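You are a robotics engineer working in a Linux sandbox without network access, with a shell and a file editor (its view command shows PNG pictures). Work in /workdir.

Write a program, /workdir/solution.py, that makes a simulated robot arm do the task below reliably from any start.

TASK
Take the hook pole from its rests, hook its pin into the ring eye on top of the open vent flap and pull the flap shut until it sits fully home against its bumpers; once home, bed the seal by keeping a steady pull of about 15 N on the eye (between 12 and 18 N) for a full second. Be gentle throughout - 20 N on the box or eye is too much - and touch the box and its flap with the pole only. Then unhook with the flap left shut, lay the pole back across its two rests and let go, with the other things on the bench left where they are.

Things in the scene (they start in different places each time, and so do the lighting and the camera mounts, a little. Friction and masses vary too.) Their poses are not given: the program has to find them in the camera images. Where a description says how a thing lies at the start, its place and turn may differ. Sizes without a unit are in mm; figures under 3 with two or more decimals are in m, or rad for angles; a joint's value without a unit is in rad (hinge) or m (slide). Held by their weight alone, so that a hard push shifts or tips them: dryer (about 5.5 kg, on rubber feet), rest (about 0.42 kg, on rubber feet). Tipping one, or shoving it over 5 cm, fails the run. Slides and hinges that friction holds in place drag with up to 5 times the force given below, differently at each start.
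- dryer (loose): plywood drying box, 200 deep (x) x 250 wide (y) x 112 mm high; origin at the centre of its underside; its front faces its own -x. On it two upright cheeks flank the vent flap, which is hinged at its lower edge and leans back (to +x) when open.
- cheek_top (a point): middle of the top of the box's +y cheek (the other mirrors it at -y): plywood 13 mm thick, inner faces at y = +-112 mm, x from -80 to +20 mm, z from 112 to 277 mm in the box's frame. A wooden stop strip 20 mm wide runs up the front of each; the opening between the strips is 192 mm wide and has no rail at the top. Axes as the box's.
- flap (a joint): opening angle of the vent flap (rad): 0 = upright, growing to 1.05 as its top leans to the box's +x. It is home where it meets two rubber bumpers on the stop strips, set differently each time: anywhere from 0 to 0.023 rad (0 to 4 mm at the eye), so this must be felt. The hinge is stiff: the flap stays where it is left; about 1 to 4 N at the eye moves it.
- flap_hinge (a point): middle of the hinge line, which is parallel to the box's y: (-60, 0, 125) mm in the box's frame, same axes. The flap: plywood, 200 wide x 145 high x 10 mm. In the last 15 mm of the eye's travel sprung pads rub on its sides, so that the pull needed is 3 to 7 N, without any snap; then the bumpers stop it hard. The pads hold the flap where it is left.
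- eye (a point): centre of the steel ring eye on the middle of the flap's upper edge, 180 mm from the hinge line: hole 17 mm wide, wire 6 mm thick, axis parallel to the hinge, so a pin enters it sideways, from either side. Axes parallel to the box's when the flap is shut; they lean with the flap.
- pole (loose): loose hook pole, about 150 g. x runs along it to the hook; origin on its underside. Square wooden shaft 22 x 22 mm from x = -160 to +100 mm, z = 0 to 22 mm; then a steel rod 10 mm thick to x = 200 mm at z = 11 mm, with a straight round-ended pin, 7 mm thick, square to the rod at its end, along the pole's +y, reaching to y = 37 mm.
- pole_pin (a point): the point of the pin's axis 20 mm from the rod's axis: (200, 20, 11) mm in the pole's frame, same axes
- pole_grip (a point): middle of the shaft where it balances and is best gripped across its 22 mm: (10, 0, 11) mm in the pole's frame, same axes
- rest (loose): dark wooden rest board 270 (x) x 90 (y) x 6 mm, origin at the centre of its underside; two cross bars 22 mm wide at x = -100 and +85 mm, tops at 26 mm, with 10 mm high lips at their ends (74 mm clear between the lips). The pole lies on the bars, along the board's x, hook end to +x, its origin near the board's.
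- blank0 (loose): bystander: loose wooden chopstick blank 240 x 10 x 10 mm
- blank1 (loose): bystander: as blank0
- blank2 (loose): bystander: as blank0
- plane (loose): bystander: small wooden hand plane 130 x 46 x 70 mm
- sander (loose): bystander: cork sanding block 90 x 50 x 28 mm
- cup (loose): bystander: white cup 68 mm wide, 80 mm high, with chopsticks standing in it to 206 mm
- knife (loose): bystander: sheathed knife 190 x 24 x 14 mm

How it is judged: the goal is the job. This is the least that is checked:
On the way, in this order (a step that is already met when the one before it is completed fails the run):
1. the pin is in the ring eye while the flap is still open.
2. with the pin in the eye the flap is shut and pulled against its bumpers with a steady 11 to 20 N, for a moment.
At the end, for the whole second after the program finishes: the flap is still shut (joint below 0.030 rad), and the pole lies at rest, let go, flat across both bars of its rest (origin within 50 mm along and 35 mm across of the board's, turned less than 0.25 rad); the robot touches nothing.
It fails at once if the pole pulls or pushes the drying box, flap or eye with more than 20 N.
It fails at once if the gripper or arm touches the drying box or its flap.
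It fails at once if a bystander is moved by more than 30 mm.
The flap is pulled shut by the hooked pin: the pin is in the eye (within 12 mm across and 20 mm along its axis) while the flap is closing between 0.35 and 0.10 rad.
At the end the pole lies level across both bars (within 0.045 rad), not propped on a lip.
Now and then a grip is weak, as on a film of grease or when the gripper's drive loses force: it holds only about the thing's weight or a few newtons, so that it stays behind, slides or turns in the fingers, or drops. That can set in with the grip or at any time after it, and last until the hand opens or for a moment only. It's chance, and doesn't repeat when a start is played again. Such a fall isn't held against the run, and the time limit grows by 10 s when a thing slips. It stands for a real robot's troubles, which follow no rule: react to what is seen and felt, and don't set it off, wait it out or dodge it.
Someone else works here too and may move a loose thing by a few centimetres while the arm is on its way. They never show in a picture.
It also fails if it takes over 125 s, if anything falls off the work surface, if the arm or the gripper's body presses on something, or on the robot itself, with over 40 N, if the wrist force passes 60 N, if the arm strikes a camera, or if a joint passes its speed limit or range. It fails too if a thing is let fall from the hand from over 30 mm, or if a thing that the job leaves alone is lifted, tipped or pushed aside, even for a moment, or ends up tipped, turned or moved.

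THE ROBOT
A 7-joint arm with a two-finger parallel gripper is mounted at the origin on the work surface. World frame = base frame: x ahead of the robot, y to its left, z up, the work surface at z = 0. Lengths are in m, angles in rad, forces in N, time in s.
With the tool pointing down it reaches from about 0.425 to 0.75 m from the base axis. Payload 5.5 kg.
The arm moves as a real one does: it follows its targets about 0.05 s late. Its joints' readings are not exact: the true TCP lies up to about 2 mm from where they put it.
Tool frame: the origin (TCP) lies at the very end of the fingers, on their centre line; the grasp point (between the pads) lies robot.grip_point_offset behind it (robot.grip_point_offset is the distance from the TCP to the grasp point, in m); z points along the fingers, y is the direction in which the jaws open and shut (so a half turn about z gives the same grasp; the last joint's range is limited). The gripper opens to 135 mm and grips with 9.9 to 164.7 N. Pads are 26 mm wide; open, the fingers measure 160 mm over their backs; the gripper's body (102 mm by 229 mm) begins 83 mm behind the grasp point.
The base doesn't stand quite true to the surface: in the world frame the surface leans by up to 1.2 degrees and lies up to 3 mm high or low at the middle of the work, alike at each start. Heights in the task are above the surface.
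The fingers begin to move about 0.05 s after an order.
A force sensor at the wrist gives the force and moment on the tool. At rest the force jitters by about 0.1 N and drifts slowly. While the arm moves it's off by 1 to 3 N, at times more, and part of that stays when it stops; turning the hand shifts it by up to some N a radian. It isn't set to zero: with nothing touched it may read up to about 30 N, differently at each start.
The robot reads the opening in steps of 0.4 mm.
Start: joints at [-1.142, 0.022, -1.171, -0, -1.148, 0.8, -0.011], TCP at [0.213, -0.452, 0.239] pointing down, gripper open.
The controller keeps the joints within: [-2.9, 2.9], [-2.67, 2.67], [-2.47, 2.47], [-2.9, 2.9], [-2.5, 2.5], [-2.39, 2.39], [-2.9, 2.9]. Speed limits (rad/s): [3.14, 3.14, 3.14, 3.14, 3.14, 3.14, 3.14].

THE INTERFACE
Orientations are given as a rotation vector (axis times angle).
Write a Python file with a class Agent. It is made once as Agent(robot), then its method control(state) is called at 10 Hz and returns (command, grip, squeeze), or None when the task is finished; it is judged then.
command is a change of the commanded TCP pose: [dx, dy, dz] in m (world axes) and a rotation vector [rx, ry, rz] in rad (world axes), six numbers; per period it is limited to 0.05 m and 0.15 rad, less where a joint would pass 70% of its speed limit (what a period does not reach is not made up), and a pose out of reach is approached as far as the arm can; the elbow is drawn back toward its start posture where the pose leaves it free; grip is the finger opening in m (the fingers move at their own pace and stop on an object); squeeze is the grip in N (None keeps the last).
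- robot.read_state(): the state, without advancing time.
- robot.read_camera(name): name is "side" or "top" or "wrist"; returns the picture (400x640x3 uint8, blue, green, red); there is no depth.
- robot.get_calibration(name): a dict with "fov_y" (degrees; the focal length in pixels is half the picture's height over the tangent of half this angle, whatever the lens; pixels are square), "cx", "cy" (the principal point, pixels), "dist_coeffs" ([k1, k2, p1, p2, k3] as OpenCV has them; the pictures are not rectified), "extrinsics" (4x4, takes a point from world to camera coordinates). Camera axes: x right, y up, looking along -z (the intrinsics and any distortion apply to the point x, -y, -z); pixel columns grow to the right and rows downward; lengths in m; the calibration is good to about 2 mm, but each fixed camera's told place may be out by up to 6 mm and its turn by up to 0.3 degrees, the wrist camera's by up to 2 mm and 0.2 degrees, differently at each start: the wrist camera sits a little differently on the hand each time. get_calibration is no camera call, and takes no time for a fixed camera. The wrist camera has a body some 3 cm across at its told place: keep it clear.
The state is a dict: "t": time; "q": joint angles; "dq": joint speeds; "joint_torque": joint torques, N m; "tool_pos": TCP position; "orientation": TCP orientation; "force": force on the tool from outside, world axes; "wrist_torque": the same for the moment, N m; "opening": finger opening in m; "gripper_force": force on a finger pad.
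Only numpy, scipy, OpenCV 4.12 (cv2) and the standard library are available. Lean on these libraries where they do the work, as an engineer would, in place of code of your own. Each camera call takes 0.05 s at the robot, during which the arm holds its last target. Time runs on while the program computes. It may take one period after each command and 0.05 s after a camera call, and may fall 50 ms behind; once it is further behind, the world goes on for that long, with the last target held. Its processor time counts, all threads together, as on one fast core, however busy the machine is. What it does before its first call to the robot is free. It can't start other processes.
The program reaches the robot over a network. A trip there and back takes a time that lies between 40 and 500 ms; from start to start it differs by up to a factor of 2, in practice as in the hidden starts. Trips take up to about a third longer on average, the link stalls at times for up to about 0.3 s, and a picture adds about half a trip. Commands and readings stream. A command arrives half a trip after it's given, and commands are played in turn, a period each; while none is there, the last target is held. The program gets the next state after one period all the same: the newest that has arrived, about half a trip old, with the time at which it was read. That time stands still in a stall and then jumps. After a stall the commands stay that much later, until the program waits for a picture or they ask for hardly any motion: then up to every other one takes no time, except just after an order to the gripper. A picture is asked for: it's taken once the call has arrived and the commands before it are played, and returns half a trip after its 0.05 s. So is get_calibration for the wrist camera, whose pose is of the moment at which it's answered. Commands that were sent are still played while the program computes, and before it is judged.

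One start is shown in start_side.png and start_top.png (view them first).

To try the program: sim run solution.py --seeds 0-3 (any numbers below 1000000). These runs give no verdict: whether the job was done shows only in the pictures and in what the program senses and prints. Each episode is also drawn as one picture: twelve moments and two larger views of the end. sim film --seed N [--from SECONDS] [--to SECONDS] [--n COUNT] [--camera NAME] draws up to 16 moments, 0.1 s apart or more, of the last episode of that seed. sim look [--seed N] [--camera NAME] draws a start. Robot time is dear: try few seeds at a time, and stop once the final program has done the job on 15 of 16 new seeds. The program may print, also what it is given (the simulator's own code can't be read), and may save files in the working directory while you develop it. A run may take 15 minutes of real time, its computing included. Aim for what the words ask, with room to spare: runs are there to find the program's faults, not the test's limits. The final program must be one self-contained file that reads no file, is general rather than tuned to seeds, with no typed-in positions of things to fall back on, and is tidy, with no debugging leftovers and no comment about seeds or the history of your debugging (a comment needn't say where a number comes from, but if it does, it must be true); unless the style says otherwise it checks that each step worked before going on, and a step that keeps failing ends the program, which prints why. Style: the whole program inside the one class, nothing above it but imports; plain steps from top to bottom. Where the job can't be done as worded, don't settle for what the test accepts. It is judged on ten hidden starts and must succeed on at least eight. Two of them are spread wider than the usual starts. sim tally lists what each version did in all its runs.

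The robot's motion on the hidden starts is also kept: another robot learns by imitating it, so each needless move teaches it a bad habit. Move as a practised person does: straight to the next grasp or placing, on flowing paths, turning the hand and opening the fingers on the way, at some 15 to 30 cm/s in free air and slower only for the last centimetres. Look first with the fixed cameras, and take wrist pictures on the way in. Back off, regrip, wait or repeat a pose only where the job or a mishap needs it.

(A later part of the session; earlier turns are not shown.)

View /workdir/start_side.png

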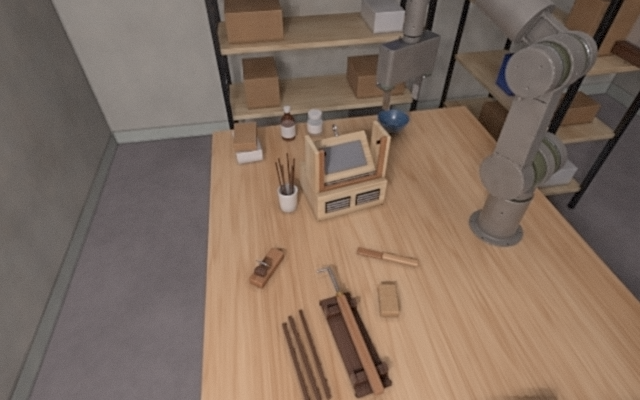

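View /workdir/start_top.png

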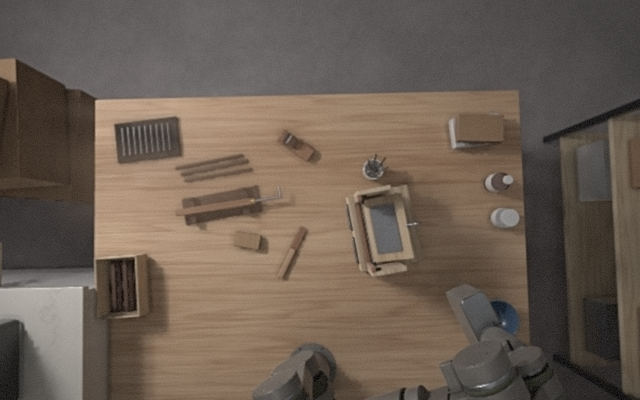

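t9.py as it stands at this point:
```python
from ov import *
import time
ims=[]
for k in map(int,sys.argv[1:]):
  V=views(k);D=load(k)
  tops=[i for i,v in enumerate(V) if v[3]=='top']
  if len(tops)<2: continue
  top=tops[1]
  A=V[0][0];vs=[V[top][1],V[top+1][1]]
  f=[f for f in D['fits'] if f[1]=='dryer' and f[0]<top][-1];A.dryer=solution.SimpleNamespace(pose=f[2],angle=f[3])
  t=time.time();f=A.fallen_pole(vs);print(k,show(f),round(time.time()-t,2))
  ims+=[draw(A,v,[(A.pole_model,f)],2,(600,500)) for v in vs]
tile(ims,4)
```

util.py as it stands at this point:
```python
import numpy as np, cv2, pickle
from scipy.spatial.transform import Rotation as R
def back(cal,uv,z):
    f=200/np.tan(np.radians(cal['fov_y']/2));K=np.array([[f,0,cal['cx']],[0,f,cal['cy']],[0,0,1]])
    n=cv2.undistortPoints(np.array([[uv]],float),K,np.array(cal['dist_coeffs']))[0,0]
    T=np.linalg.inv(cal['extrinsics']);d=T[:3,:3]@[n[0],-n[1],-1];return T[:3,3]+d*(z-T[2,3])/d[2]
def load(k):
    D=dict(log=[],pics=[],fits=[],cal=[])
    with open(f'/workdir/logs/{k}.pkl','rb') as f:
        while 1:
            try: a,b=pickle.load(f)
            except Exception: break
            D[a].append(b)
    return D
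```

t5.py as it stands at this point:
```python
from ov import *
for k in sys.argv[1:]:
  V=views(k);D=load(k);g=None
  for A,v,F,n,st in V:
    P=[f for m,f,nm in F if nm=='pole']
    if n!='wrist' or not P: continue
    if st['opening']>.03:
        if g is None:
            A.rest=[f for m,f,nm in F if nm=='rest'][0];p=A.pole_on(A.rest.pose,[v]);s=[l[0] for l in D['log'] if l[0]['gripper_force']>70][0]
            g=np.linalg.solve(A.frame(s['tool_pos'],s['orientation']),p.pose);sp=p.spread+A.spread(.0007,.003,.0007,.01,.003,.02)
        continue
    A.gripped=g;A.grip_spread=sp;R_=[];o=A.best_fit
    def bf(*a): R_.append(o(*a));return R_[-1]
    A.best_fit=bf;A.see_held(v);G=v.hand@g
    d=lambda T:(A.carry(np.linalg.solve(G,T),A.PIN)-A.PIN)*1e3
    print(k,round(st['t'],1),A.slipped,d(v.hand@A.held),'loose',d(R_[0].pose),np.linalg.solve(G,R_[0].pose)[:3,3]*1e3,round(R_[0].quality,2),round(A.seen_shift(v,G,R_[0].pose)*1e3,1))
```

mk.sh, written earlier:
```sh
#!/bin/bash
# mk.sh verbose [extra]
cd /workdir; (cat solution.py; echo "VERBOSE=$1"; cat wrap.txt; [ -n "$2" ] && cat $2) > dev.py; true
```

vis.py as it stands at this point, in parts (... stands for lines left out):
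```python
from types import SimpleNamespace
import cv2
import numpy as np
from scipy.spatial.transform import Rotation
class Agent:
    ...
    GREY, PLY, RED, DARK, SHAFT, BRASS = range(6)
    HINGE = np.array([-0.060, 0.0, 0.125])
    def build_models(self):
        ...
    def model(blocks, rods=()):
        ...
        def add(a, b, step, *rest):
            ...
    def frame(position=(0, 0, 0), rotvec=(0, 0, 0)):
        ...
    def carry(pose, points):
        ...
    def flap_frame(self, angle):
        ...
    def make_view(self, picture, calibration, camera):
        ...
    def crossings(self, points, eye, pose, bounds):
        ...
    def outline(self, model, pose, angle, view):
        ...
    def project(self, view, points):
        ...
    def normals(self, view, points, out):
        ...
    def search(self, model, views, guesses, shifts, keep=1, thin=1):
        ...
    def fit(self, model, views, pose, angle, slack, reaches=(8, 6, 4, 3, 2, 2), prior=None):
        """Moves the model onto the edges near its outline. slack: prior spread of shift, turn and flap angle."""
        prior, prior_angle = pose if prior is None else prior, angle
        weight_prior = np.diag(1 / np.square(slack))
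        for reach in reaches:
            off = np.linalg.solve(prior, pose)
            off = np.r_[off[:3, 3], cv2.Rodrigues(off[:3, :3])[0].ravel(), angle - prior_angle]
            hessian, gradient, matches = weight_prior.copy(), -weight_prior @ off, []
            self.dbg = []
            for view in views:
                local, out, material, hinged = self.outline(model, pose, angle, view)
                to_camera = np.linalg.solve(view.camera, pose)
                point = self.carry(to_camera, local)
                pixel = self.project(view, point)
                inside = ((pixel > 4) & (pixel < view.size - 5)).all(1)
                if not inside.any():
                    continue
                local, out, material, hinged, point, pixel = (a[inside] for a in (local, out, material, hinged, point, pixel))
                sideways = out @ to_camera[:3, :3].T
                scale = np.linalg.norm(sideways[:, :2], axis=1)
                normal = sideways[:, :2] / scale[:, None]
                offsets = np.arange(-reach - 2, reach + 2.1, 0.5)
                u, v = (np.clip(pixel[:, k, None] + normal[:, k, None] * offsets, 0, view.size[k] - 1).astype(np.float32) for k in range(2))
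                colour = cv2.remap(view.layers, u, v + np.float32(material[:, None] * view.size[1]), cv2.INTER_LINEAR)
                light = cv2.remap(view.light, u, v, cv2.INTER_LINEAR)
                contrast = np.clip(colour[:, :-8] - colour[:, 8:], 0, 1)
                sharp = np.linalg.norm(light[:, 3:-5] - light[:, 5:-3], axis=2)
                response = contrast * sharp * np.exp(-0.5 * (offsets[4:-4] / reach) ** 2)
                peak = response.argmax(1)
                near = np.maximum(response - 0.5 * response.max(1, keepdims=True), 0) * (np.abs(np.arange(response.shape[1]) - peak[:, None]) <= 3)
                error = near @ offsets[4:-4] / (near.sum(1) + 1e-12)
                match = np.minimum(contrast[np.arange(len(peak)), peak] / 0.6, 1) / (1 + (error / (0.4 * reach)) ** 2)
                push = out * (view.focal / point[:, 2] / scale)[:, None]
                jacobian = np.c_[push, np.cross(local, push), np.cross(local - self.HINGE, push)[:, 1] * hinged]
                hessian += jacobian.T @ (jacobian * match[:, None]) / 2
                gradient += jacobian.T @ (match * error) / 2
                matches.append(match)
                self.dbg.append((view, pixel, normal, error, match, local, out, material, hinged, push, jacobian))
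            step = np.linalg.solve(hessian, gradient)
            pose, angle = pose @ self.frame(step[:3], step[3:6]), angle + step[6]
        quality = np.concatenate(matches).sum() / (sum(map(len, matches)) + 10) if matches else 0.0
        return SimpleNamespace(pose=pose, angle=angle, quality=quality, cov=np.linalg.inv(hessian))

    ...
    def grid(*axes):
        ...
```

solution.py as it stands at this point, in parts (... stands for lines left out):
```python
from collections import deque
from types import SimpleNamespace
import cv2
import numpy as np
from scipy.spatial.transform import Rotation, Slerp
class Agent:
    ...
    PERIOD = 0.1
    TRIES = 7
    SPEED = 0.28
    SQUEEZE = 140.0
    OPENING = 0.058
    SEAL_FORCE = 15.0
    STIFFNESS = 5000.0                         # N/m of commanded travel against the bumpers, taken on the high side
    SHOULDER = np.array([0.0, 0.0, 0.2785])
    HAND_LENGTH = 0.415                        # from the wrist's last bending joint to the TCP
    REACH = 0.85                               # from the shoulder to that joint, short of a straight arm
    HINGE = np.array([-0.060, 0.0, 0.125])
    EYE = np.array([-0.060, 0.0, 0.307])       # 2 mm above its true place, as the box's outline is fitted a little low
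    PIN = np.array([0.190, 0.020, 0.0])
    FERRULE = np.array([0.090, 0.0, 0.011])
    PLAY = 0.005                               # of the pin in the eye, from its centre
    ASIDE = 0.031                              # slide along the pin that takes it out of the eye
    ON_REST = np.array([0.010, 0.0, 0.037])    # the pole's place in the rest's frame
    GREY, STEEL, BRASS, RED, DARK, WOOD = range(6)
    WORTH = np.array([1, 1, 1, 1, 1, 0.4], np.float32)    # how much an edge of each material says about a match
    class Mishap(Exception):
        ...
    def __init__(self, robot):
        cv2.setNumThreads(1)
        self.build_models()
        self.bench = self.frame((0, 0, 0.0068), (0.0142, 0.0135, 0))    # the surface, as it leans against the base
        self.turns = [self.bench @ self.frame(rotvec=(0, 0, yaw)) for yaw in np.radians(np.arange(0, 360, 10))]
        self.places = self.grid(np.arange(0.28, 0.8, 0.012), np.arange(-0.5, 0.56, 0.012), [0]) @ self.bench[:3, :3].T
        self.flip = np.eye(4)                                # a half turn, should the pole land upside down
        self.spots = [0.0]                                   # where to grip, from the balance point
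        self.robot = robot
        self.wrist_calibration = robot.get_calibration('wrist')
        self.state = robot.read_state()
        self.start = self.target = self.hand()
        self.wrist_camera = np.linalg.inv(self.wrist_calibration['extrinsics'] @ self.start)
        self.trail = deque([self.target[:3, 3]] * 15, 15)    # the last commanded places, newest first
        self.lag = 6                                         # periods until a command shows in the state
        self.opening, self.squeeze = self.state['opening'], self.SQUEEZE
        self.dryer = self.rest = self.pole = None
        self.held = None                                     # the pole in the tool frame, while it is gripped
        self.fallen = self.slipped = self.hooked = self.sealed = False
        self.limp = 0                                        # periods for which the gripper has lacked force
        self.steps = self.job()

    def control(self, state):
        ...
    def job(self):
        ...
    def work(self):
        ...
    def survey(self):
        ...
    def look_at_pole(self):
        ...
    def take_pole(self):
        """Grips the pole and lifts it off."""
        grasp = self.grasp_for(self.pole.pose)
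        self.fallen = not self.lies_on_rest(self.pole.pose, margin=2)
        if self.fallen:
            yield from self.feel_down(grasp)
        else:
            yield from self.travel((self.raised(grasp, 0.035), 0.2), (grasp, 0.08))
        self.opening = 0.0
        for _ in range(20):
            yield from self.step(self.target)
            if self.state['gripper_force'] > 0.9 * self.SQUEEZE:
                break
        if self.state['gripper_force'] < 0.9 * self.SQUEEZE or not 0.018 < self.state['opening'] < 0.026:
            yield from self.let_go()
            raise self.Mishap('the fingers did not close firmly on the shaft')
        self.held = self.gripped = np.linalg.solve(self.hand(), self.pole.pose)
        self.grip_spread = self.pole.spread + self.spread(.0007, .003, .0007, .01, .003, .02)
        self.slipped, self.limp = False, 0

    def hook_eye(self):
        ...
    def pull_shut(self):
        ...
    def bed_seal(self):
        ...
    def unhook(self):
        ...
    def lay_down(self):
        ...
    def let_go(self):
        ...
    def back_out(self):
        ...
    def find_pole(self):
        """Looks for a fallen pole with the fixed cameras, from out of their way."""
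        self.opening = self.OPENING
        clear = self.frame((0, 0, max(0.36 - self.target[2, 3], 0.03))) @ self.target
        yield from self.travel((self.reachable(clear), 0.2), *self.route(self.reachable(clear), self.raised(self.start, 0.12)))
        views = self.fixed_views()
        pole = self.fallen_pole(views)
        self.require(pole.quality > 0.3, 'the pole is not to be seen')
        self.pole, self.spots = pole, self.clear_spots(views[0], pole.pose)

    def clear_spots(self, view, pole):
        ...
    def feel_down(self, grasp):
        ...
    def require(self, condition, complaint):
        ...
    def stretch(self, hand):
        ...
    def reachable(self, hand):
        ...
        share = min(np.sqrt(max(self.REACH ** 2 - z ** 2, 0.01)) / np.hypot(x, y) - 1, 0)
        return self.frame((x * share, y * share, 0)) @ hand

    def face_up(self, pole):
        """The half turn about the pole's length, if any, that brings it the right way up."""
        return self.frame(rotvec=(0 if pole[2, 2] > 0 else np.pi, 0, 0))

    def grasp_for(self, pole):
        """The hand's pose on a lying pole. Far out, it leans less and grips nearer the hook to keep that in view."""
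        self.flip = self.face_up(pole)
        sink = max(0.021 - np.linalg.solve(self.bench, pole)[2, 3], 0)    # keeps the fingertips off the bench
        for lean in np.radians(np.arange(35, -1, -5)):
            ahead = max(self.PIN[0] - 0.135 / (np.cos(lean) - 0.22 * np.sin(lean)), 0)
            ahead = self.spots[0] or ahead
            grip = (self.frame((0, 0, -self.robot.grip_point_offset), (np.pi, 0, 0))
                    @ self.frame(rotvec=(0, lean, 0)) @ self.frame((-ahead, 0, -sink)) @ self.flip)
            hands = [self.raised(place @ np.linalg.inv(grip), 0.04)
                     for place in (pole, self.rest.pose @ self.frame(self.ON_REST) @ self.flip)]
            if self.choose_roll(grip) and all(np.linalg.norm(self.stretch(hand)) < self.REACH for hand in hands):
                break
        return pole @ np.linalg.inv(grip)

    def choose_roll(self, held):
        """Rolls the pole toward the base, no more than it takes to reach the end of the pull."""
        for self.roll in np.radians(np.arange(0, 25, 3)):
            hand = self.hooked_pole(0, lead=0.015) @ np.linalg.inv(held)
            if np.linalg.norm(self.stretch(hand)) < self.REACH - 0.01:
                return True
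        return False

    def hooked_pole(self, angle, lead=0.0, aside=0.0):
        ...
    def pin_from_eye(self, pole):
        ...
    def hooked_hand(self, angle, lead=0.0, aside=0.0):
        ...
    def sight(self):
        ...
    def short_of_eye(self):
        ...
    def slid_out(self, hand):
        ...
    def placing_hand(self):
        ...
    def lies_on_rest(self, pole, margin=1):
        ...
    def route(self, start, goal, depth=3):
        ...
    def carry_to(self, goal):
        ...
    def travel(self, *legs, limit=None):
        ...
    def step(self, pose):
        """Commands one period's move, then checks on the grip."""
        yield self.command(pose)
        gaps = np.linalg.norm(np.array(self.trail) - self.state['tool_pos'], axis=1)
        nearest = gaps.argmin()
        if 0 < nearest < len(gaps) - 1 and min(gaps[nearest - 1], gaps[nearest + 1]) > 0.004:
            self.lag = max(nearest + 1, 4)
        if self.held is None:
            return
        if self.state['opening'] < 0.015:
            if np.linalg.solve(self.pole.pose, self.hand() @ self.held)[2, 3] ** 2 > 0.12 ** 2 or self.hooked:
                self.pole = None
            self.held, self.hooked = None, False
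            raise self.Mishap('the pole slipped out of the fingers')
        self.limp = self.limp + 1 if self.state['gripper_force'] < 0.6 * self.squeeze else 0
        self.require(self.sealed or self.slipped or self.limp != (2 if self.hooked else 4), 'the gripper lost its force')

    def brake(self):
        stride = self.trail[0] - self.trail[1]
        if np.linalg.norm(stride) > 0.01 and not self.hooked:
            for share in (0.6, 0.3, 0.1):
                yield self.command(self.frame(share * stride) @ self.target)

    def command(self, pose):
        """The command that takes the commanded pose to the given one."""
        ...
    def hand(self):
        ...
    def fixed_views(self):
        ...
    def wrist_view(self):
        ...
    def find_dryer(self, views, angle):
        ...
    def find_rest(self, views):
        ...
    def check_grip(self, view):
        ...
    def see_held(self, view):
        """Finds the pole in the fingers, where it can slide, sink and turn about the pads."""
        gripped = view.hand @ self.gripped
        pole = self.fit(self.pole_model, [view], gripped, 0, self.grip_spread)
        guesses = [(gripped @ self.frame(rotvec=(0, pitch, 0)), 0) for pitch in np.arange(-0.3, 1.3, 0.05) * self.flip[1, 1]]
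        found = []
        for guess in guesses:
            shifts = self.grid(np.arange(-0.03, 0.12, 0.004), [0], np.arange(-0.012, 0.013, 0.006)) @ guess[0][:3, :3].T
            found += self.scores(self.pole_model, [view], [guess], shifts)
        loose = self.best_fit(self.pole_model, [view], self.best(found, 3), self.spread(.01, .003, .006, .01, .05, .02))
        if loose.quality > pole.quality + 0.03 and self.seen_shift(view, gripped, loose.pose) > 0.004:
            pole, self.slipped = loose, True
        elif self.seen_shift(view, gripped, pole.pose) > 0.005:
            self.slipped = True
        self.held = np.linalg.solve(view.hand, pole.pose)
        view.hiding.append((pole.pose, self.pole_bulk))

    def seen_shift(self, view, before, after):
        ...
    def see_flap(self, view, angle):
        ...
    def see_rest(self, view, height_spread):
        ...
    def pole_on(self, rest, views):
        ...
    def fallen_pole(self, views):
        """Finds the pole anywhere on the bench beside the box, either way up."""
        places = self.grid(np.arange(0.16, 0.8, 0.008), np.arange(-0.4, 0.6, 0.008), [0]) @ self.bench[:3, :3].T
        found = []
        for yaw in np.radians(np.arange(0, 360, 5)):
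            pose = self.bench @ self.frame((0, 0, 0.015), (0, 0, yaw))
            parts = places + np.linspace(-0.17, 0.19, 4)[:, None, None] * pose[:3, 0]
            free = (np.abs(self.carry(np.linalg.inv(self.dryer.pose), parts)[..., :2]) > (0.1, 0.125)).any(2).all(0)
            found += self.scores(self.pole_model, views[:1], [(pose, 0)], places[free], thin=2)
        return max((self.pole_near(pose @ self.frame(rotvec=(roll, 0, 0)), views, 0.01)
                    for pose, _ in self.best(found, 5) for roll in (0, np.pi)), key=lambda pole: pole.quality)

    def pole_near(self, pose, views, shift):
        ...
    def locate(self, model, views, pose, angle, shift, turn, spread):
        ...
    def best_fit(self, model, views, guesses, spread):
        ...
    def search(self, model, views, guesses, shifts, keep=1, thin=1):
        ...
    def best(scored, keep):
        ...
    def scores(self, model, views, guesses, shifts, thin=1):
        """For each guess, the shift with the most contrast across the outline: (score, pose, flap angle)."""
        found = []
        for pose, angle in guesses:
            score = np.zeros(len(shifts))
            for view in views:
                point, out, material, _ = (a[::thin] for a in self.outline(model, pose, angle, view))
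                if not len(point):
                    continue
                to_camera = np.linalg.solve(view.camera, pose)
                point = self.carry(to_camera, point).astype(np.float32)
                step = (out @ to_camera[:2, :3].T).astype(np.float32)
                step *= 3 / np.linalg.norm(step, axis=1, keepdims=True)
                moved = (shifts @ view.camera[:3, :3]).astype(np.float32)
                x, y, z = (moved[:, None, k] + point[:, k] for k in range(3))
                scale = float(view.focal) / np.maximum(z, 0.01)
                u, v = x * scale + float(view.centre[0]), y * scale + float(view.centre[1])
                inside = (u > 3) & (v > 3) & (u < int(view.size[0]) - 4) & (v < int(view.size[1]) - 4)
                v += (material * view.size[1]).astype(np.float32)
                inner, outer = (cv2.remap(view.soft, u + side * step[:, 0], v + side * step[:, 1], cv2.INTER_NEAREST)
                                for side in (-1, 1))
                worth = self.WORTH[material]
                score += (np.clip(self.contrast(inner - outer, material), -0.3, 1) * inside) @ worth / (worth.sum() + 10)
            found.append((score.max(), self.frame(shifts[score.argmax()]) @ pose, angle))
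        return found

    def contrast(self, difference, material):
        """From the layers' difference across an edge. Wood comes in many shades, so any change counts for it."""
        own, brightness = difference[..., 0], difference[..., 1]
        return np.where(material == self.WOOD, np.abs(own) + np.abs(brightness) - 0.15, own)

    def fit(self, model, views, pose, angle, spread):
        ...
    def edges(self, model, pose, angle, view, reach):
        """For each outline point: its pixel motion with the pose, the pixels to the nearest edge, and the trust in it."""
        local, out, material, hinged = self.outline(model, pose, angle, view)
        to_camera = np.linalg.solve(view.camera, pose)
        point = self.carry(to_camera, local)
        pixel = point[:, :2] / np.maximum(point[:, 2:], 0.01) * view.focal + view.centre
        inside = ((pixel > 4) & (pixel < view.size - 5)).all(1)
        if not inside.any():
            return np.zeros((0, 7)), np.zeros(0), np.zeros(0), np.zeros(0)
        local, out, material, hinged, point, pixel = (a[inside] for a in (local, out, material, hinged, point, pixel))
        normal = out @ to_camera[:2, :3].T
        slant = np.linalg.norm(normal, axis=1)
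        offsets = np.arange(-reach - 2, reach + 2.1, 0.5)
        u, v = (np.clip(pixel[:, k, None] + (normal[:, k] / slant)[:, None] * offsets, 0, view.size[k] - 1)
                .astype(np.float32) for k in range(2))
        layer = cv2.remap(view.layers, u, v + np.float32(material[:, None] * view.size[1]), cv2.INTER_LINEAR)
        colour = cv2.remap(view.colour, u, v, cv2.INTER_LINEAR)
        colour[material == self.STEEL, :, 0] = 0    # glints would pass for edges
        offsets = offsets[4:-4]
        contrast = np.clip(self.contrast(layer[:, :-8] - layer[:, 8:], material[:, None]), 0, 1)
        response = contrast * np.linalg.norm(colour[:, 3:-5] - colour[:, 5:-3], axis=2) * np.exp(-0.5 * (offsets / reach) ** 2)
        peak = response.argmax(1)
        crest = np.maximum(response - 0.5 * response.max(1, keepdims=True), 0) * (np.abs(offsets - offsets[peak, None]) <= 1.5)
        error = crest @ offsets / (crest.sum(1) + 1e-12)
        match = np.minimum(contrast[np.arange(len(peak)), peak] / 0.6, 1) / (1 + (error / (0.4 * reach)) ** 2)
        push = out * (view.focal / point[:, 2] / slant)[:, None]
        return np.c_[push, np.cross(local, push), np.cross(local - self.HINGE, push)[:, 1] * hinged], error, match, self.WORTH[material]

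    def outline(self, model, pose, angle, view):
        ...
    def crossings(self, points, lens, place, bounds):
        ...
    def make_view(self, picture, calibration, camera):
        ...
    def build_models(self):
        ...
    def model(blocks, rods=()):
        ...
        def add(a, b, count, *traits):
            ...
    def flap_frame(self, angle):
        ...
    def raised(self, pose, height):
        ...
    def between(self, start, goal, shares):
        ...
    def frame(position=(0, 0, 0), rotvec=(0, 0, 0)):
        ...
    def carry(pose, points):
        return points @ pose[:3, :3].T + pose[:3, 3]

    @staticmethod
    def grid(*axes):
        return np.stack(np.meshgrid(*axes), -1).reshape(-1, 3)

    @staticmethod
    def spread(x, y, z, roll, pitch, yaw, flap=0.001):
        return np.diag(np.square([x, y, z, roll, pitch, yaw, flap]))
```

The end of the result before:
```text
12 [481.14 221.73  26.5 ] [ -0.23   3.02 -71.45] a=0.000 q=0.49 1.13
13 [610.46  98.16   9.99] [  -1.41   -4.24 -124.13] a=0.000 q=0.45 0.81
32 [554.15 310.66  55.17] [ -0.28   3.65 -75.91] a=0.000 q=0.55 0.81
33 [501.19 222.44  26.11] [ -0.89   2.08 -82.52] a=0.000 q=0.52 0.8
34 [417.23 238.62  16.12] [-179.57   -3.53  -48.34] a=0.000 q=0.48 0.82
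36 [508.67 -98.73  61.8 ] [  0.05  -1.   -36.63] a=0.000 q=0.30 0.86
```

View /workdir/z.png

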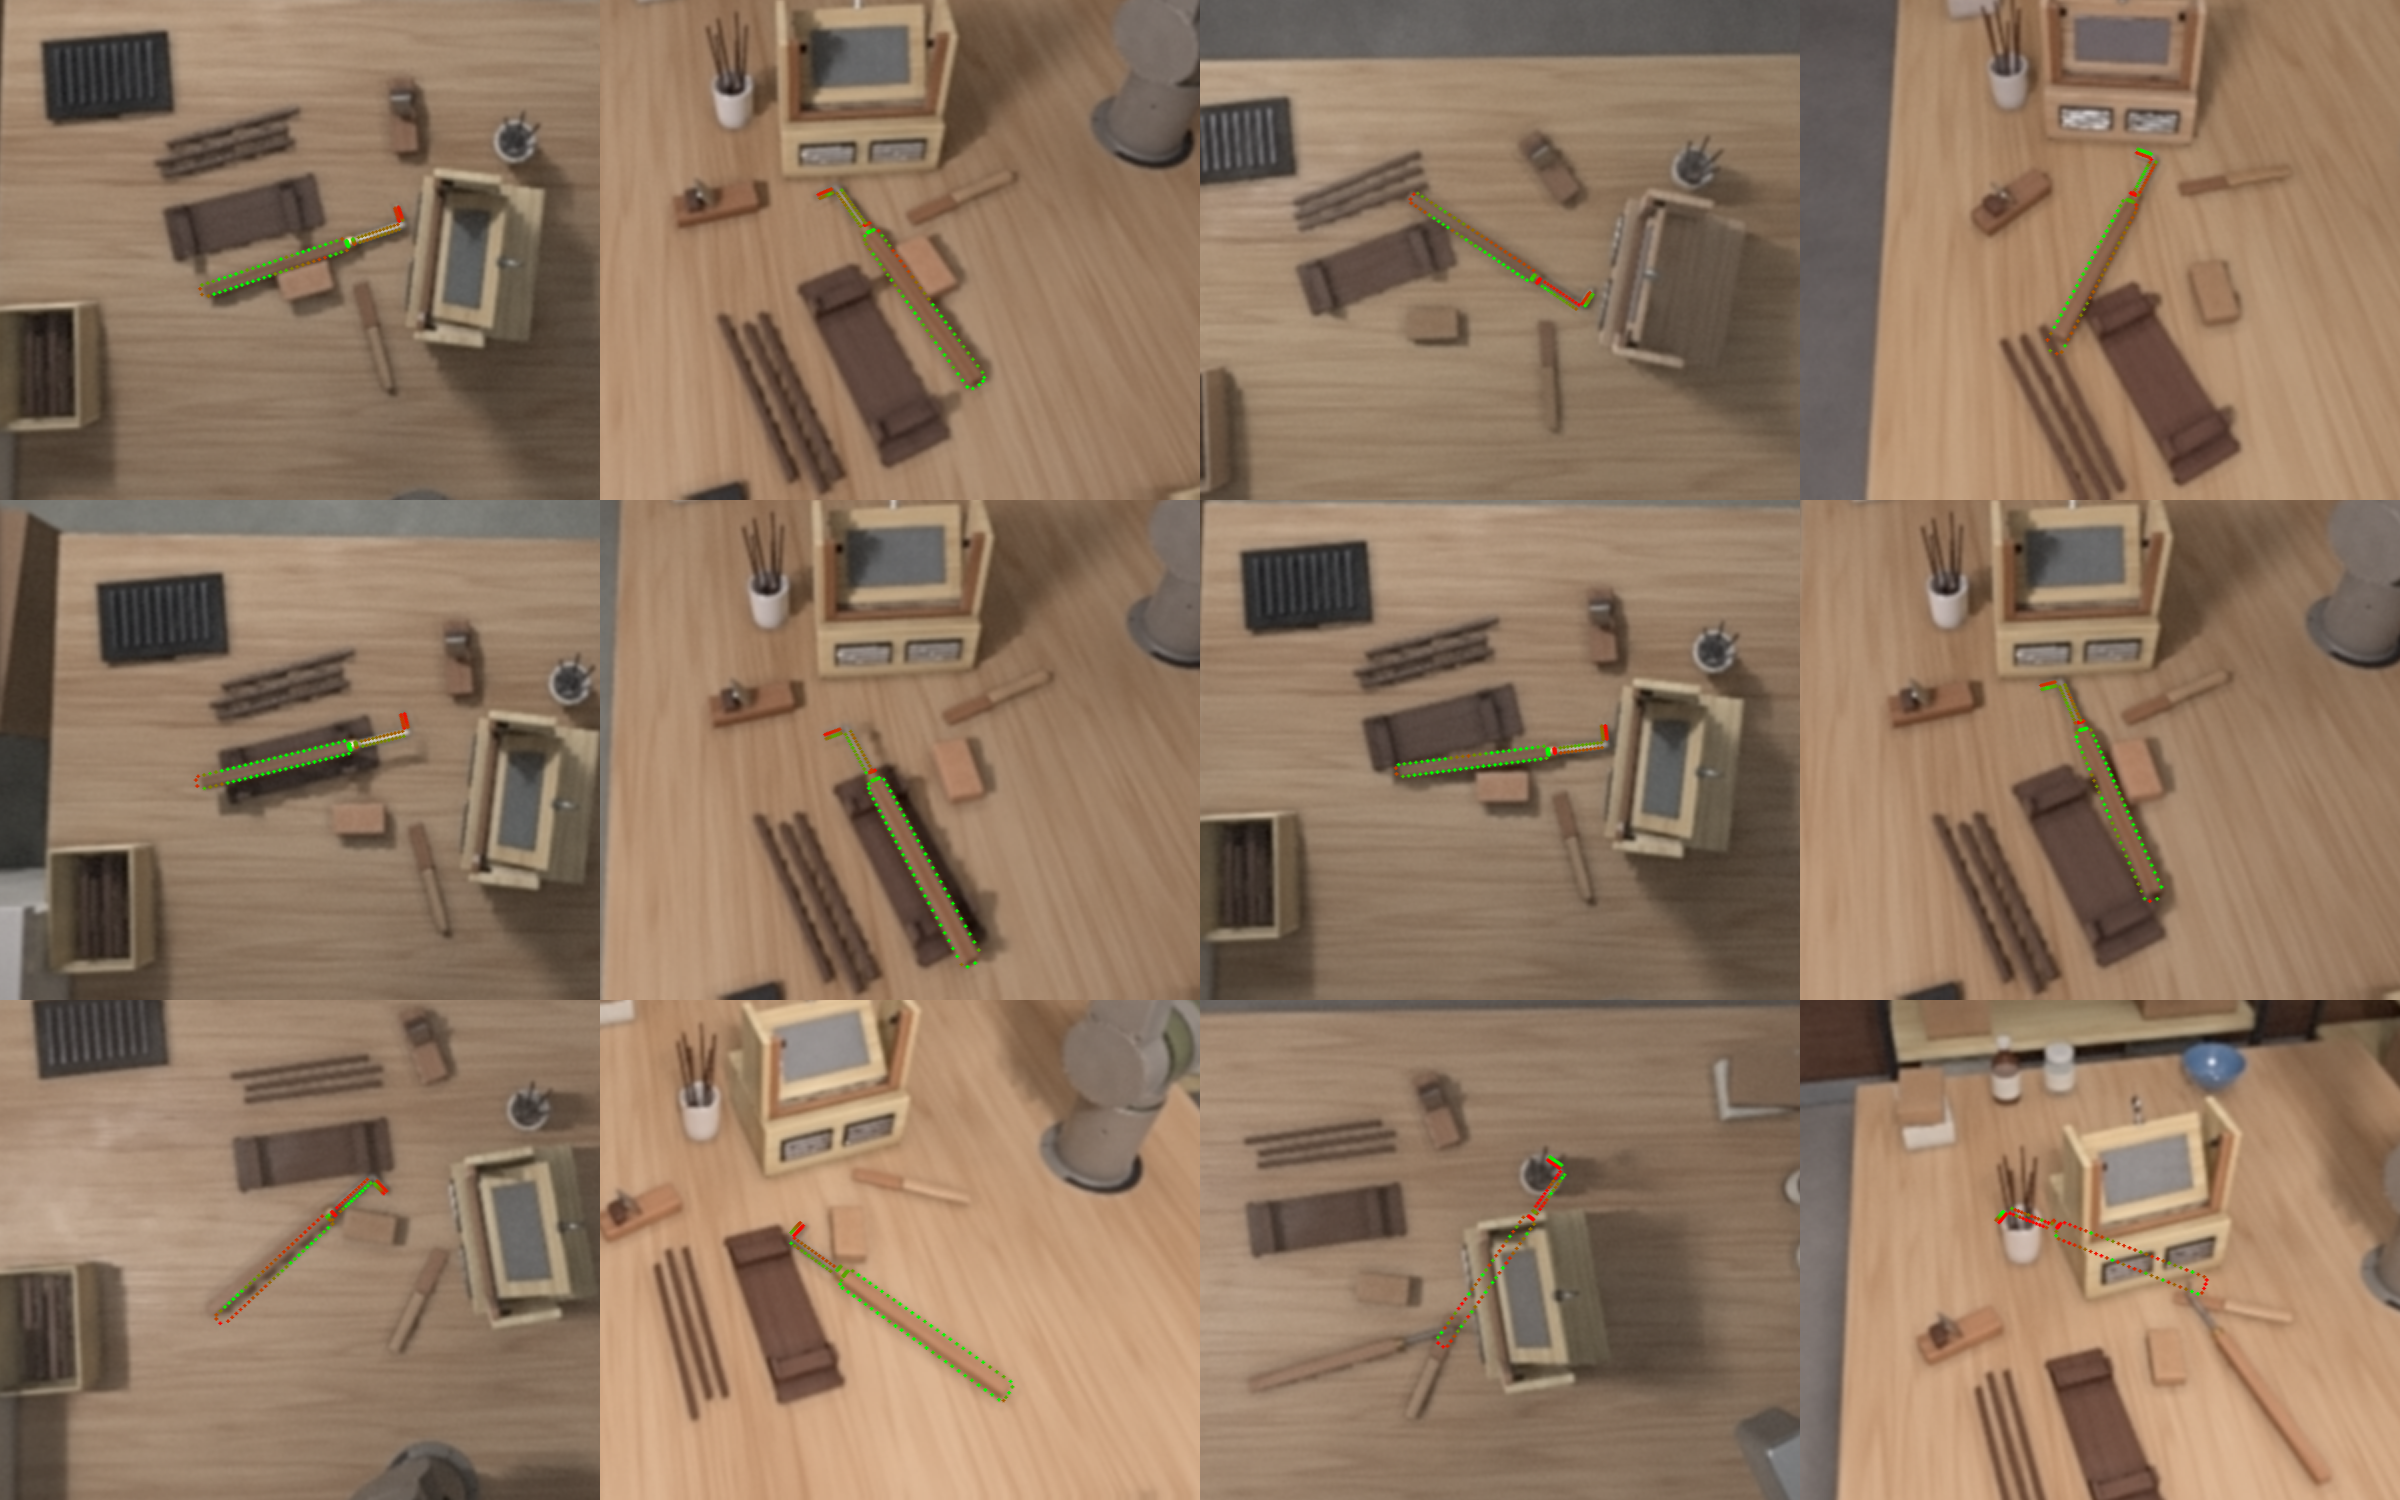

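```bash
cd /workdir && sed -i "s/found += self.scores(self.pole_model, views\[:1\], \[(pose, 0)\], places\[free\], thin=2)/found += self.scores(self.pole_model, views, [(pose, 0)], places[free], thin=2)/; s/np.linspace(-0.17, 0.19, 4)/np.linspace(-0.17, 0.19, 7)/; s/self.require(pole.quality > 0.3, 'the pole is not to be seen')/self.require(pole.quality > 0.35, 'the pole is not to be seen')/" solution.py; python3 t9.py 12 13 14 15 32 33 34 36
```

```text
12 [481.14 221.73  26.5 ] [ -0.23   3.02 -71.45] a=0.000 q=0.49 1.77
13 [610.46  98.16   9.99] [  -1.41   -4.24 -124.13] a=0.000 q=0.45 1.39
32 [554.   310.48  53.92] [ -0.53   2.85 -75.75] a=0.000 q=0.54 1.35
33 [501.19 222.42  26.17] [ -0.92   2.12 -82.52] a=0.000 q=0.52 1.74
34 [417.23 238.62  16.12] [-179.57   -3.53  -48.34] a=0.000 q=0.48 1.95
36 [342.84 167.14  28.03] [-179.94    1.66  -75.69] a=0.000 q=0.42 1.95
```

```bash
cd /workdir && cat > t10.py <<'E'
from util import *
import glob
ims=[]
for k in range(16,32):
    f=cv2.imread(f'pics/film_44_{k}.png')[675:,600:]
    ims.append(f)
print(f.shape)
import sys
out=[]
for k in range(16,32):
    best=None
    for j in range(16,32):
        if not (k<19 and j<19) and j!=k: continue
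        top=load(j)['pics'][0][1]
        H=ims[k-16].shape[0];w=int(round(400*600/H));a=cv2.resize(top[:,320-w//2:320+w//2],(600,H))
        d=cv2.absdiff(cv2.GaussianBlur(a,(0,0),1),cv2.GaussianBlur(ims[k-16],(0,0),1))
        if best is None or d.mean()<best.mean(): best=d
    out.append(np.clip(best[100:400,80:520].astype(int)*4,0,255).astype('u1'))
cv2.imwrite('z.png',np.vstack([np.hstack(out[i:i+4]) for i in range(0,16,4)]))
E
python3 t10.py
```

View /workdir/z.png

```text
(450, 600, 3)
```

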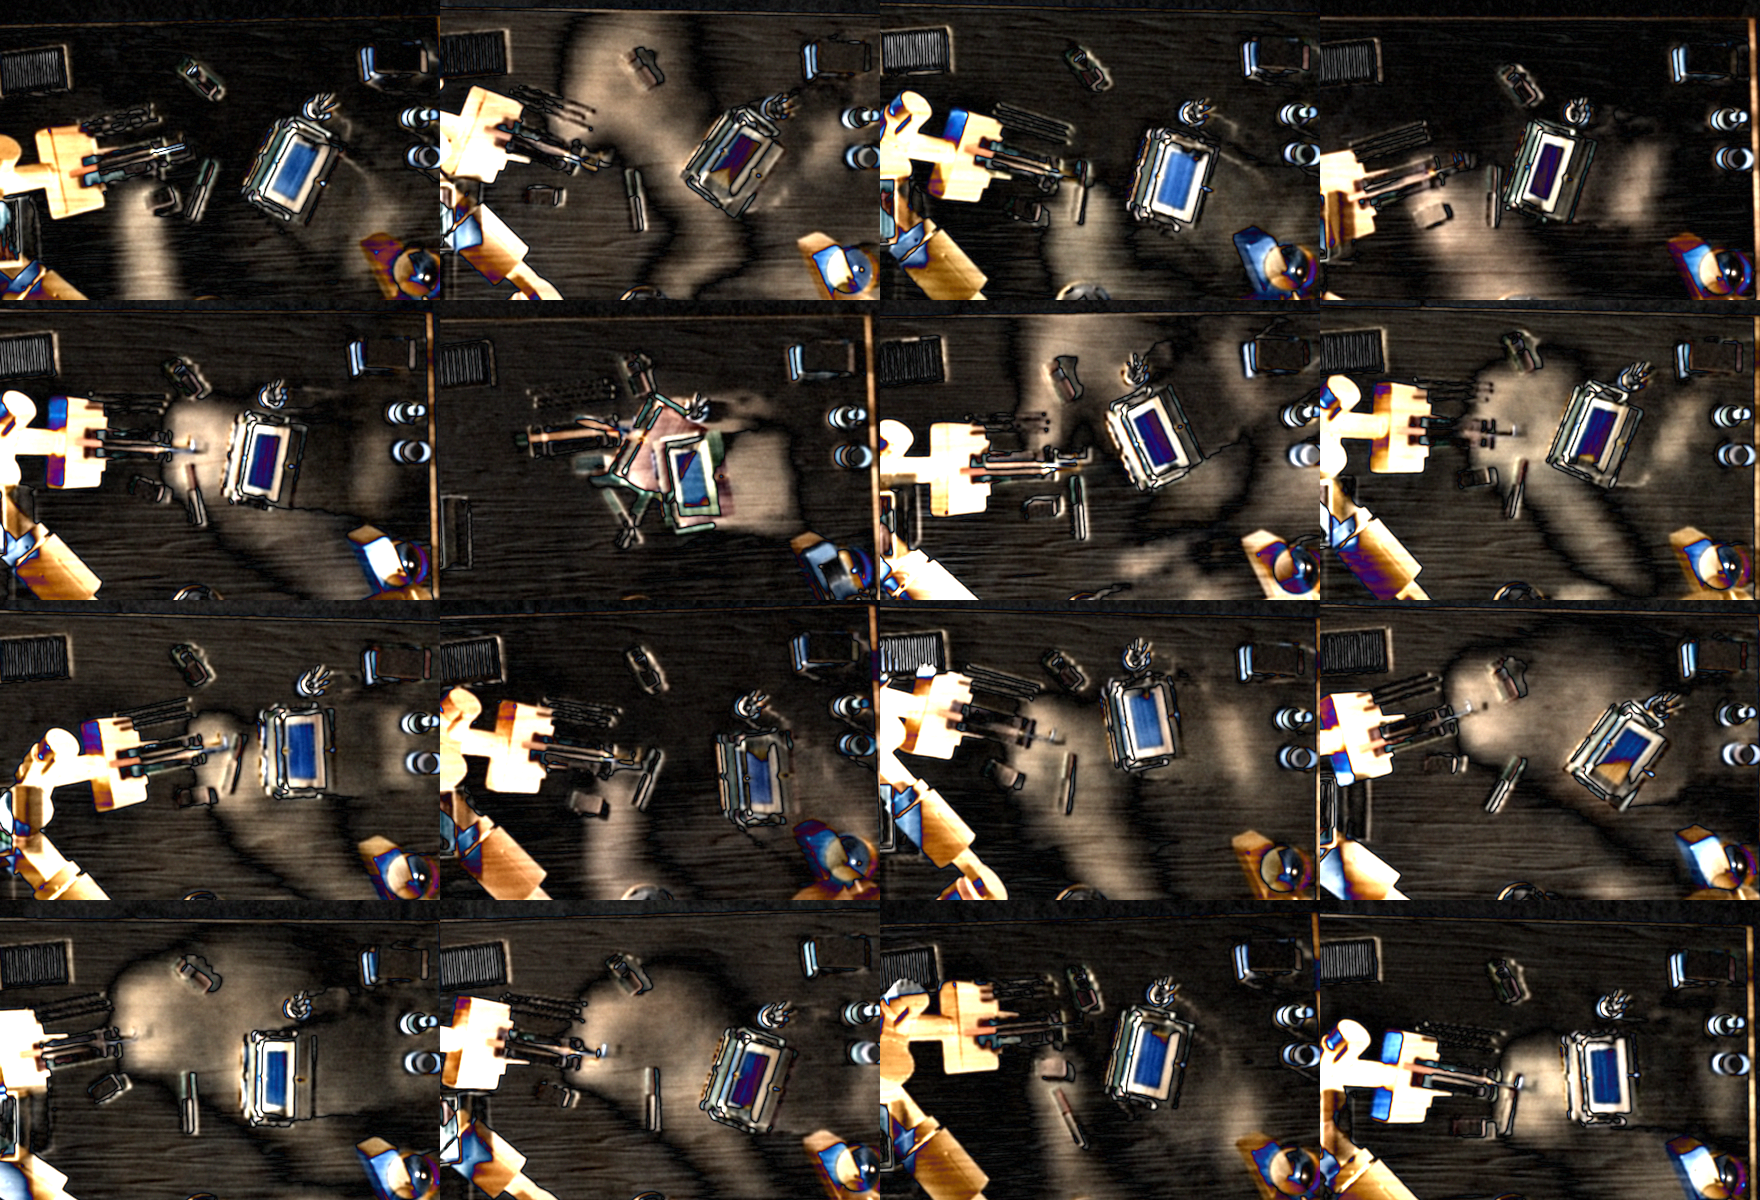

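```bash
cd /workdir && awk 'length>120{print FILENAME":"NR": "$0}' solution.py; grep -n "self\.[a-z_]* *\(,\|=\)" solution.py | grep -o "self\.[a-z_]* =" | sort | uniq -c; grep -n face_up solution.py
```

```text
solution.py:109:         best = np.argmax([top.quality + side.quality + 0.05 * top.pose[:3, 0] @ self.dryer.pose[:3, 0] for top, side in poles])
solution.py:246:         self.require(self.pole.quality > 0.3 and self.lies_on_rest(self.pole.pose), 'the pole does not lie well on its rest')
solution.py:269:                     yield from self.travel((self.hooked_pole(self.dryer.angle, lead) @ np.linalg.inv(self.gripped), 0.03))
solution.py:280:         yield from self.travel((self.reachable(clear), 0.2), *self.route(self.reachable(clear), self.raised(self.start, 0.12)))
solution.py:397:                 and (np.abs(ends[:, 1]) < 0.024 * margin).all() and (np.abs(ends[:, 2] - self.ON_REST[2]) < 0.007 * margin).all())
solution.py:455:         self.require(self.sealed or self.slipped or self.limp != (2 if self.hooked else 4), 'the gripper lost its force')
solution.py:480:             views.append(self.make_view(self.robot.read_camera(name), calibration, np.linalg.inv(calibration['extrinsics'])))
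solution.py:502:         guesses = self.search(self.dryer_model, views, [(pose, angle) for pose in self.turns], self.places, keep=4, thin=3)
solution.py:509:         guesses = self.search(self.rest_model, views, [(pose, 0) for pose in self.turns[:18]], self.places, keep=3, thin=2)
solution.py:522:         guesses = [(gripped @ self.frame(rotvec=(0, pitch, 0)), 0) for pitch in np.arange(-0.3, 1.3, 0.05) * self.flip[1, 1]]
solution.py:549:             dryer = self.locate(self.dryer_model, [view], *guesses[0], 0.05, 0.15, self.spread(.02, .02, .002, .003, .003, .1, .1))
solution.py:579:         guesses = [(pose @ self.frame(rotvec=(0, pitch, yaw)), 0) for pitch in (-0.1, -0.05, 0, 0.05, 0.1) for yaw in (-0.06, 0, 0.06)]
solution.py:625:                 score += (np.clip(self.contrast(inner - outer, material), -0.3, 1) * inside) @ worth / (worth.sum() + 10)
solution.py:640:             jacobian, error, match, worth = map(np.concatenate, zip(*(self.edges(model, pose, angle, view, reach) for view in views)))
solution.py:645:         return SimpleNamespace(pose=pose, angle=angle, spread=np.linalg.inv(weight), quality=match @ worth / (worth.sum() + 10))
solution.py:648:         """For each outline point: its pixel motion with the pose, the pixels to the nearest edge, and the trust in it."""
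solution.py:667:         response = contrast * np.linalg.norm(colour[:, 3:-5] - colour[:, 5:-3], axis=2) * np.exp(-0.5 * (offsets / reach) ** 2)
solution.py:669:         crest = np.maximum(response - 0.5 * response.max(1, keepdims=True), 0) * (np.abs(offsets - offsets[peak, None]) <= 1.5)
solution.py:673:         return np.c_[push, np.cross(local, push), np.cross(local - self.HINGE, push)[:, 1] * hinged], error, match, self.WORTH[material]
solution.py:711:         """Rectifies a picture and stacks one layer per material, in which it stands out; brightness lies beside each."""
solution.py:716:         maps = cv2.initUndistortRectifyMap(matrix, np.array(calibration['dist_coeffs']), None, matrix, size, cv2.CV_16SC2)
      1 self.bench =
      4 self.dryer =
      1 self.dryer_model =
      2 self.fallen =
      2 self.flip =
      1 self.grip_spread =
      1 self.gripped =
      4 self.held =
      5 self.hooked =
      2 self.lag =
      3 self.limp =
      3 self.opening =
      1 self.places =
      6 self.pole =
      1 self.pole_bulk =
      1 self.pole_model =
      3 self.rest =
      1 self.rest_model =
      1 self.robot =
      3 self.sealed =
      4 self.slipped =
      5 self.spots =
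      3 self.squeeze =
      1 self.start =
      3 self.state =
      1 self.steps =
      3 self.target =
      1 self.trail =
      1 self.turns =
      1 self.wrist_calibration =
      1 self.wrist_camera =
      2 self.zero =
328:    def face_up(self, pole):
334:        self.flip = self.face_up(pole)
```

```bash
cd /workdir && cp solution.py v2.py && python3 - <<'E'
s=open('solution.py').read()
def rep(a,b):
    global s
    assert s.count(a)==1,a
    s=s.replace(a,b)
rep('''        best = np.argmax([top.quality + side.quality + 0.05 * top.pose[:3, 0] @ self.dryer.pose[:3, 0] for top, side in poles])
''','''        best = np.argmax([top.quality + side.quality + 0.05 * top.pose[:3, 0] @ self.dryer.pose[:3, 0]
                          for top, side in poles])
''')
rep('''self.lies_on_rest(self.pole.pose), 'the pole does not lie well on its rest')''','''self.lies_on_rest(self.pole.pose),
                     'the pole does not lie well on its rest')''')
rep('''                    yield from self.travel((self.hooked_pole(self.dryer.angle, lead) @ np.linalg.inv(self.gripped), 0.03))
''','''                    hand = self.hooked_pole(self.dryer.angle, lead) @ np.linalg.inv(self.gripped)
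                    yield from self.travel((hand, 0.03))
''')
rep('''        clear = self.frame((0, 0, max(0.36 - self.target[2, 3], 0.03))) @ self.target
        yield from self.travel((self.reachable(clear), 0.2), *self.route(self.reachable(clear), self.raised(self.start, 0.12)))
''','''        clear = self.reachable(self.raised(self.target, max(0.36 - self.target[2, 3], 0)))
        yield from self.travel((clear, 0.2), *self.route(clear, self.raised(self.start, 0.12)))
''')
rep('''                and (np.abs(ends[:, 1]) < 0.024 * margin).all() and (np.abs(ends[:, 2] - self.ON_REST[2]) < 0.007 * margin).all())''',
'''                and (np.abs(ends - self.ON_REST)[:, 1:] < (0.024 * margin, 0.007 * margin)).all())''')
rep('''        self.require(self.sealed or self.slipped or self.limp != (2 if self.hooked else 4), 'the gripper lost its force')
''','''        if self.limp == (2 if self.hooked else 4) and not (self.sealed or self.slipped):
            raise self.Mishap('the gripper lost its force')
''')
rep('''            views.append(self.make_view(self.robot.read_camera(name), calibration, np.linalg.inv(calibration['extrinsics'])))
''','''            camera = np.linalg.inv(calibration['extrinsics'])
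            views.append(self.make_view(self.robot.read_camera(name), calibration, camera))
''')
rep('''        guesses = self.search(self.dryer_model, views, [(pose, angle) for pose in self.turns], self.places, keep=4, thin=3)
''','''        guesses = [(pose, angle) for pose in self.turns]
        guesses = self.search(self.dryer_model, views, guesses, self.places, keep=4, thin=3)
''')
rep('''        guesses = self.search(self.rest_model, views, [(pose, 0) for pose in self.turns[:18]], self.places, keep=3, thin=2)
''','''        guesses = [(pose, 0) for pose in self.turns[:18]]
        guesses = self.search(self.rest_model, views, guesses, self.places, keep=3, thin=2)
''')
rep('''        guesses = [(gripped @ self.frame(rotvec=(0, pitch, 0)), 0) for pitch in np.arange(-0.3, 1.3, 0.05) * self.flip[1, 1]]
        found = []
        for guess in guesses:
            shifts = self.grid(np.arange(-0.03, 0.12, 0.004), [0], np.arange(-0.012, 0.013, 0.006)) @ guess[0][:3, :3].T
            found += self.scores(self.pole_model, [view], [guess], shifts)
''','''        shifts = self.grid(np.arange(-0.03, 0.12, 0.004), [0], np.arange(-0.012, 0.013, 0.006))
        found = []
        for pitch in np.arange(-0.3, 1.3, 0.05) * self.flip[1, 1]:
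            turned = gripped @ self.frame(rotvec=(0, pitch, 0))
            found += self.scores(self.pole_model, [view], [(turned, 0)], shifts @ turned[:3, :3].T)
''')
rep('''0.05, 0.15, self.spread(.02, .02, .002, .003, .003, .1, .1))''','''0.05, 0.15,
                                self.spread(.02, .02, .002, .003, .003, .1, .1))''')
rep('''0) for pitch in (-0.1, -0.05, 0, 0.05, 0.1) for yaw''','''0)
                   for pitch in (-0.1, -0.05, 0, 0.05, 0.1) for yaw''')
rep('''                worth = self.WORTH[material]
                score += (np.clip(self.contrast(inner - outer, material), -0.3, 1) * inside) @ worth / (worth.sum() + 10)
''','''                score += self.rating(np.clip(self.contrast(inner - outer, material), -0.3, 1) * inside, material)
''')
rep('''    def contrast(self,''','''    def rating(self, match, material):
        """The weighted mean of the outline points' matches, less for an outline with few points."""
        return match @ self.WORTH[material] / (self.WORTH[material].sum() + 10)

    def contrast(self,''')
rep('''            jacobian, error, match, worth = map(np.concatenate, zip(*(self.edges(model, pose, angle, view, reach) for view in views)))
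''','''            edges = [self.edges(model, pose, angle, view, reach) for view in views]
            jacobian, error, match, material = map(np.concatenate, zip(*edges))
''')
rep('''spread=np.linalg.inv(weight), quality=match @ worth / (worth.sum() + 10))''','''spread=np.linalg.inv(weight),
                               quality=self.rating(match, material))''')
rep('''"""For each outline point: its pixel motion with the pose, the pixels to the nearest edge, and the trust in it."""''',
'''"""For each outline point: pixel motion with the pose, pixels to the nearest edge, trust in it, material."""''')
rep("return np.zeros((0, 7)), np.zeros(0), np.zeros(0), np.zeros(0)","return np.zeros((0, 7)), np.zeros(0), np.zeros(0), np.zeros(0, int)")
rep('''        response = contrast * np.linalg.norm(colour[:, 3:-5] - colour[:, 5:-3], axis=2) * np.exp(-0.5 * (offsets / reach) ** 2)
''','''        slope = np.linalg.norm(colour[:, 3:-5] - colour[:, 5:-3], axis=2)
        response = contrast * slope * np.exp(-0.5 * (offsets / reach) ** 2)
''')
rep('''        crest = np.maximum(response - 0.5 * response.max(1, keepdims=True), 0) * (np.abs(offsets - offsets[peak, None]) <= 1.5)
''','''        crest = np.maximum(response - 0.5 * response.max(1, keepdims=True), 0)
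        crest *= np.abs(offsets - offsets[peak, None]) <= 1.5
''')
rep('''        return np.c_[push, np.cross(local, push), np.cross(local - self.HINGE, push)[:, 1] * hinged], error, match, self.WORTH[material]
''','''        jacobian = np.c_[push, np.cross(local, push), np.cross(local - self.HINGE, push)[:, 1] * hinged]
        return jacobian, error, match, material
''')
rep('''"""Rectifies a picture and stacks one layer per material, in which it stands out; brightness lies beside each."""''',
'''"""Rectifies a picture and stacks a layer per material, in which that stands out, each with the brightness."""''')
rep('''        maps = cv2.initUndistortRectifyMap(matrix, np.array(calibration['dist_coeffs']), None, matrix, size, cv2.CV_16SC2)
''','''        distortion = np.array(calibration['dist_coeffs'])
        maps = cv2.initUndistortRectifyMap(matrix, distortion, None, matrix, size, cv2.CV_16SC2)
''')
a=s.index('    def face_up(');b=s.index('    def grasp_for(');s=s[:a]+s[b:]
rep("self.flip = self.face_up(pole)","self.flip = self.frame(rotvec=(0 if pole[2, 2] > 0 else np.pi, 0, 0))")
rep('''        self.held = None                                     # the pole in the tool frame, while it is gripped
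''','''        self.held = None                                     # the pole in the tool frame, while it is gripped
        self.gripped = self.grip_spread = None               # the same when the fingers closed, and its covariance
        self.roll = 0.0                                      # of the pole about its length, at the box
        self.zero = None                                     # the force reading with nothing touched
''')
rep('''        for self.roll in np.radians(np.arange(0, 25, 3)):
''','''        for roll in np.radians(np.arange(0, 25, 3)):
            self.roll = roll
''')
rep('''        """Rolls the pole toward the base, no more than it takes to reach the end of the pull."""''','''        """Rolls the pole toward the base, no more than it takes to reach the end of the pull; says if it does."""''')
rep('''        """Grips the pole and lifts it off."""''','''        """Lowers the fingers round the shaft and grips it."""''')
rep('''            if np.linalg.solve(self.pole.pose, self.hand() @ self.held)[2, 3] ** 2 > 0.12 ** 2 or self.hooked:
                self.pole = None
''','''            if abs(np.linalg.solve(self.pole.pose, self.hand() @ self.held)[2, 3]) > 0.12 or self.hooked:
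                self.pole = None    # it fell, rather than stayed behind
''')
rep('''    def brake(self):
''','''    def brake(self):
        """Runs a fast move out gently."""
''')
rep('''    def spread(x, y, z, roll, pitch, yaw, flap=0.001):
''','''    def spread(x, y, z, roll, pitch, yaw, flap=0.001):
        """A covariance from standard deviations."""
''')
open('solution.py','w').write(s)
E
awk 'length>120{print FILENAME":"NR": "$0}' solution.py; python3 -m pyflakes solution.py 2>&1 | head; python3 t5.py 16 17 18 19 | grep -c False; python3 t9.py 12
cat > mv.txt <<'E'
_Log=Agent
class Agent(_Log):
    def survey(s):
        super().survey()
        rng=np.random.default_rng(int(abs(s.rest.pose[0,3])*1e6))
        def off():
            a=rng.uniform(0,6.28);return np.array([np.cos(a),np.sin(a),0])*.04,rng.uniform(-.12,.12)
        d,y=off();s.dryer.pose=s.frame(d)@s.dryer.pose@s.frame(rotvec=(0,0,y));print('box off',d,y)
        d,y=off();new=s.frame(d)@s.rest.pose@s.frame(rotvec=(0,0,y));s.pole.pose=new@np.linalg.inv(s.rest.pose)@s.pole.pose;s.rest.pose=new;print('rest off',d,y)
    def unhook(s):
        yield from super().unhook()
        s.rest.pose=s.frame((.028,-.028,0))@s.rest.pose@s.frame(rotvec=(0,0,.1))
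E
./mk.sh 0 mv.txt; cp dev.py dev_moved.py; sim run dev_moved.py --seeds 32-34 | grep -v "drawn\|printed"
```

```text
20
12 [481.14 221.73  26.5 ] [ -0.23   3.02 -71.45] a=0.000 q=0.49 2.42
seed 32: ran (32.17 s, 1.69 s of it while the program computed)
  peaks (forces smoothed over 0.04 s; joint_speed as a share of its limit): {'wrist_N': 14.79, 'joint_speed': 0.26}
    log 39
    box off [0.00573878 0.03958619 0.        ] -0.023805183067536137
    rest off [0.0231571  0.03261516 0.        ] 0.05424922266450791
    Done: the flap is shut, its seal is bedded and the pole is back on its rest.
    SUM roll 0 lag 6 hookF 2.7 pullF 6.9 sealF 14.6 held 1.3s sealT 3.7 arcF [[6.8 1.3 0.2]] tare [0.2 0.2 0.1] flap [0.706, 0.756, 0.761, 0.712, 0.023] minq {'dryer': 0.54, 'rest': 0.5, 'pole': 0.5}
seed 33: ran (48.52 s, 1.68 s of it while the program computed)
  peaks (forces smoothed over 0.04 s; joint_speed as a share of its limit): {'wrist_N': 14.72, 'joint_speed': 0.3}
    log 37
    box off [-0.03595884  0.01752032  0.        ] 0.11424480173318063
    rest off [-0.01568365 -0.03679705  0.        ] -0.09648807093215807
    At 9.6 s: the pole slipped out of the fingers.
    At 14.2 s: the gripper lost its force.
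    Done: the flap is shut, its seal is bedded and the pole is back on its rest.
    SUM roll 0 lag 6 hookF 1.0 pullF 8.2 sealF 14.1 held 2.7s sealT 7.9 arcF [[4.8 1.  1.3]] tare [-0.1 -0.1  0.3] flap [0.762, 0.745, 0.746, 0.719, 0.005] minq {'dryer': 0.58, 'rest': 0.53, 'pole': 0.43}
    WEAK (9.3, 44) (16.2, 27) 20
seed 34: ran (30.97 s, 1.6 s of it while the program computed)
  peaks (forces smoothed over 0.04 s; joint_speed as a share of its limit): {'wrist_N': 14.82, 'joint_speed': 0.28}
    log 38
    box off [ 0.03135743 -0.02483367  0.        ] -0.08020234443034305
    rest off [0.0157758  0.03675764 0.        ] 0.03014405153640823
    Done: the flap is shut, its seal is bedded and the pole is back on its rest.
    SUM roll 0 lag 4 hookF 1.2 pullF 7.5 sealF 15.3 held 1.8s sealT 4.2 arcF [[9.1 1.4 0.4]] tare [-0.   0.4  0.4] flap [0.728, 0.707, 0.708, 0.675, -0.004] minq {'dryer': 0.54, 'rest': 0.47, 'pole': 0.37}
3 run
```

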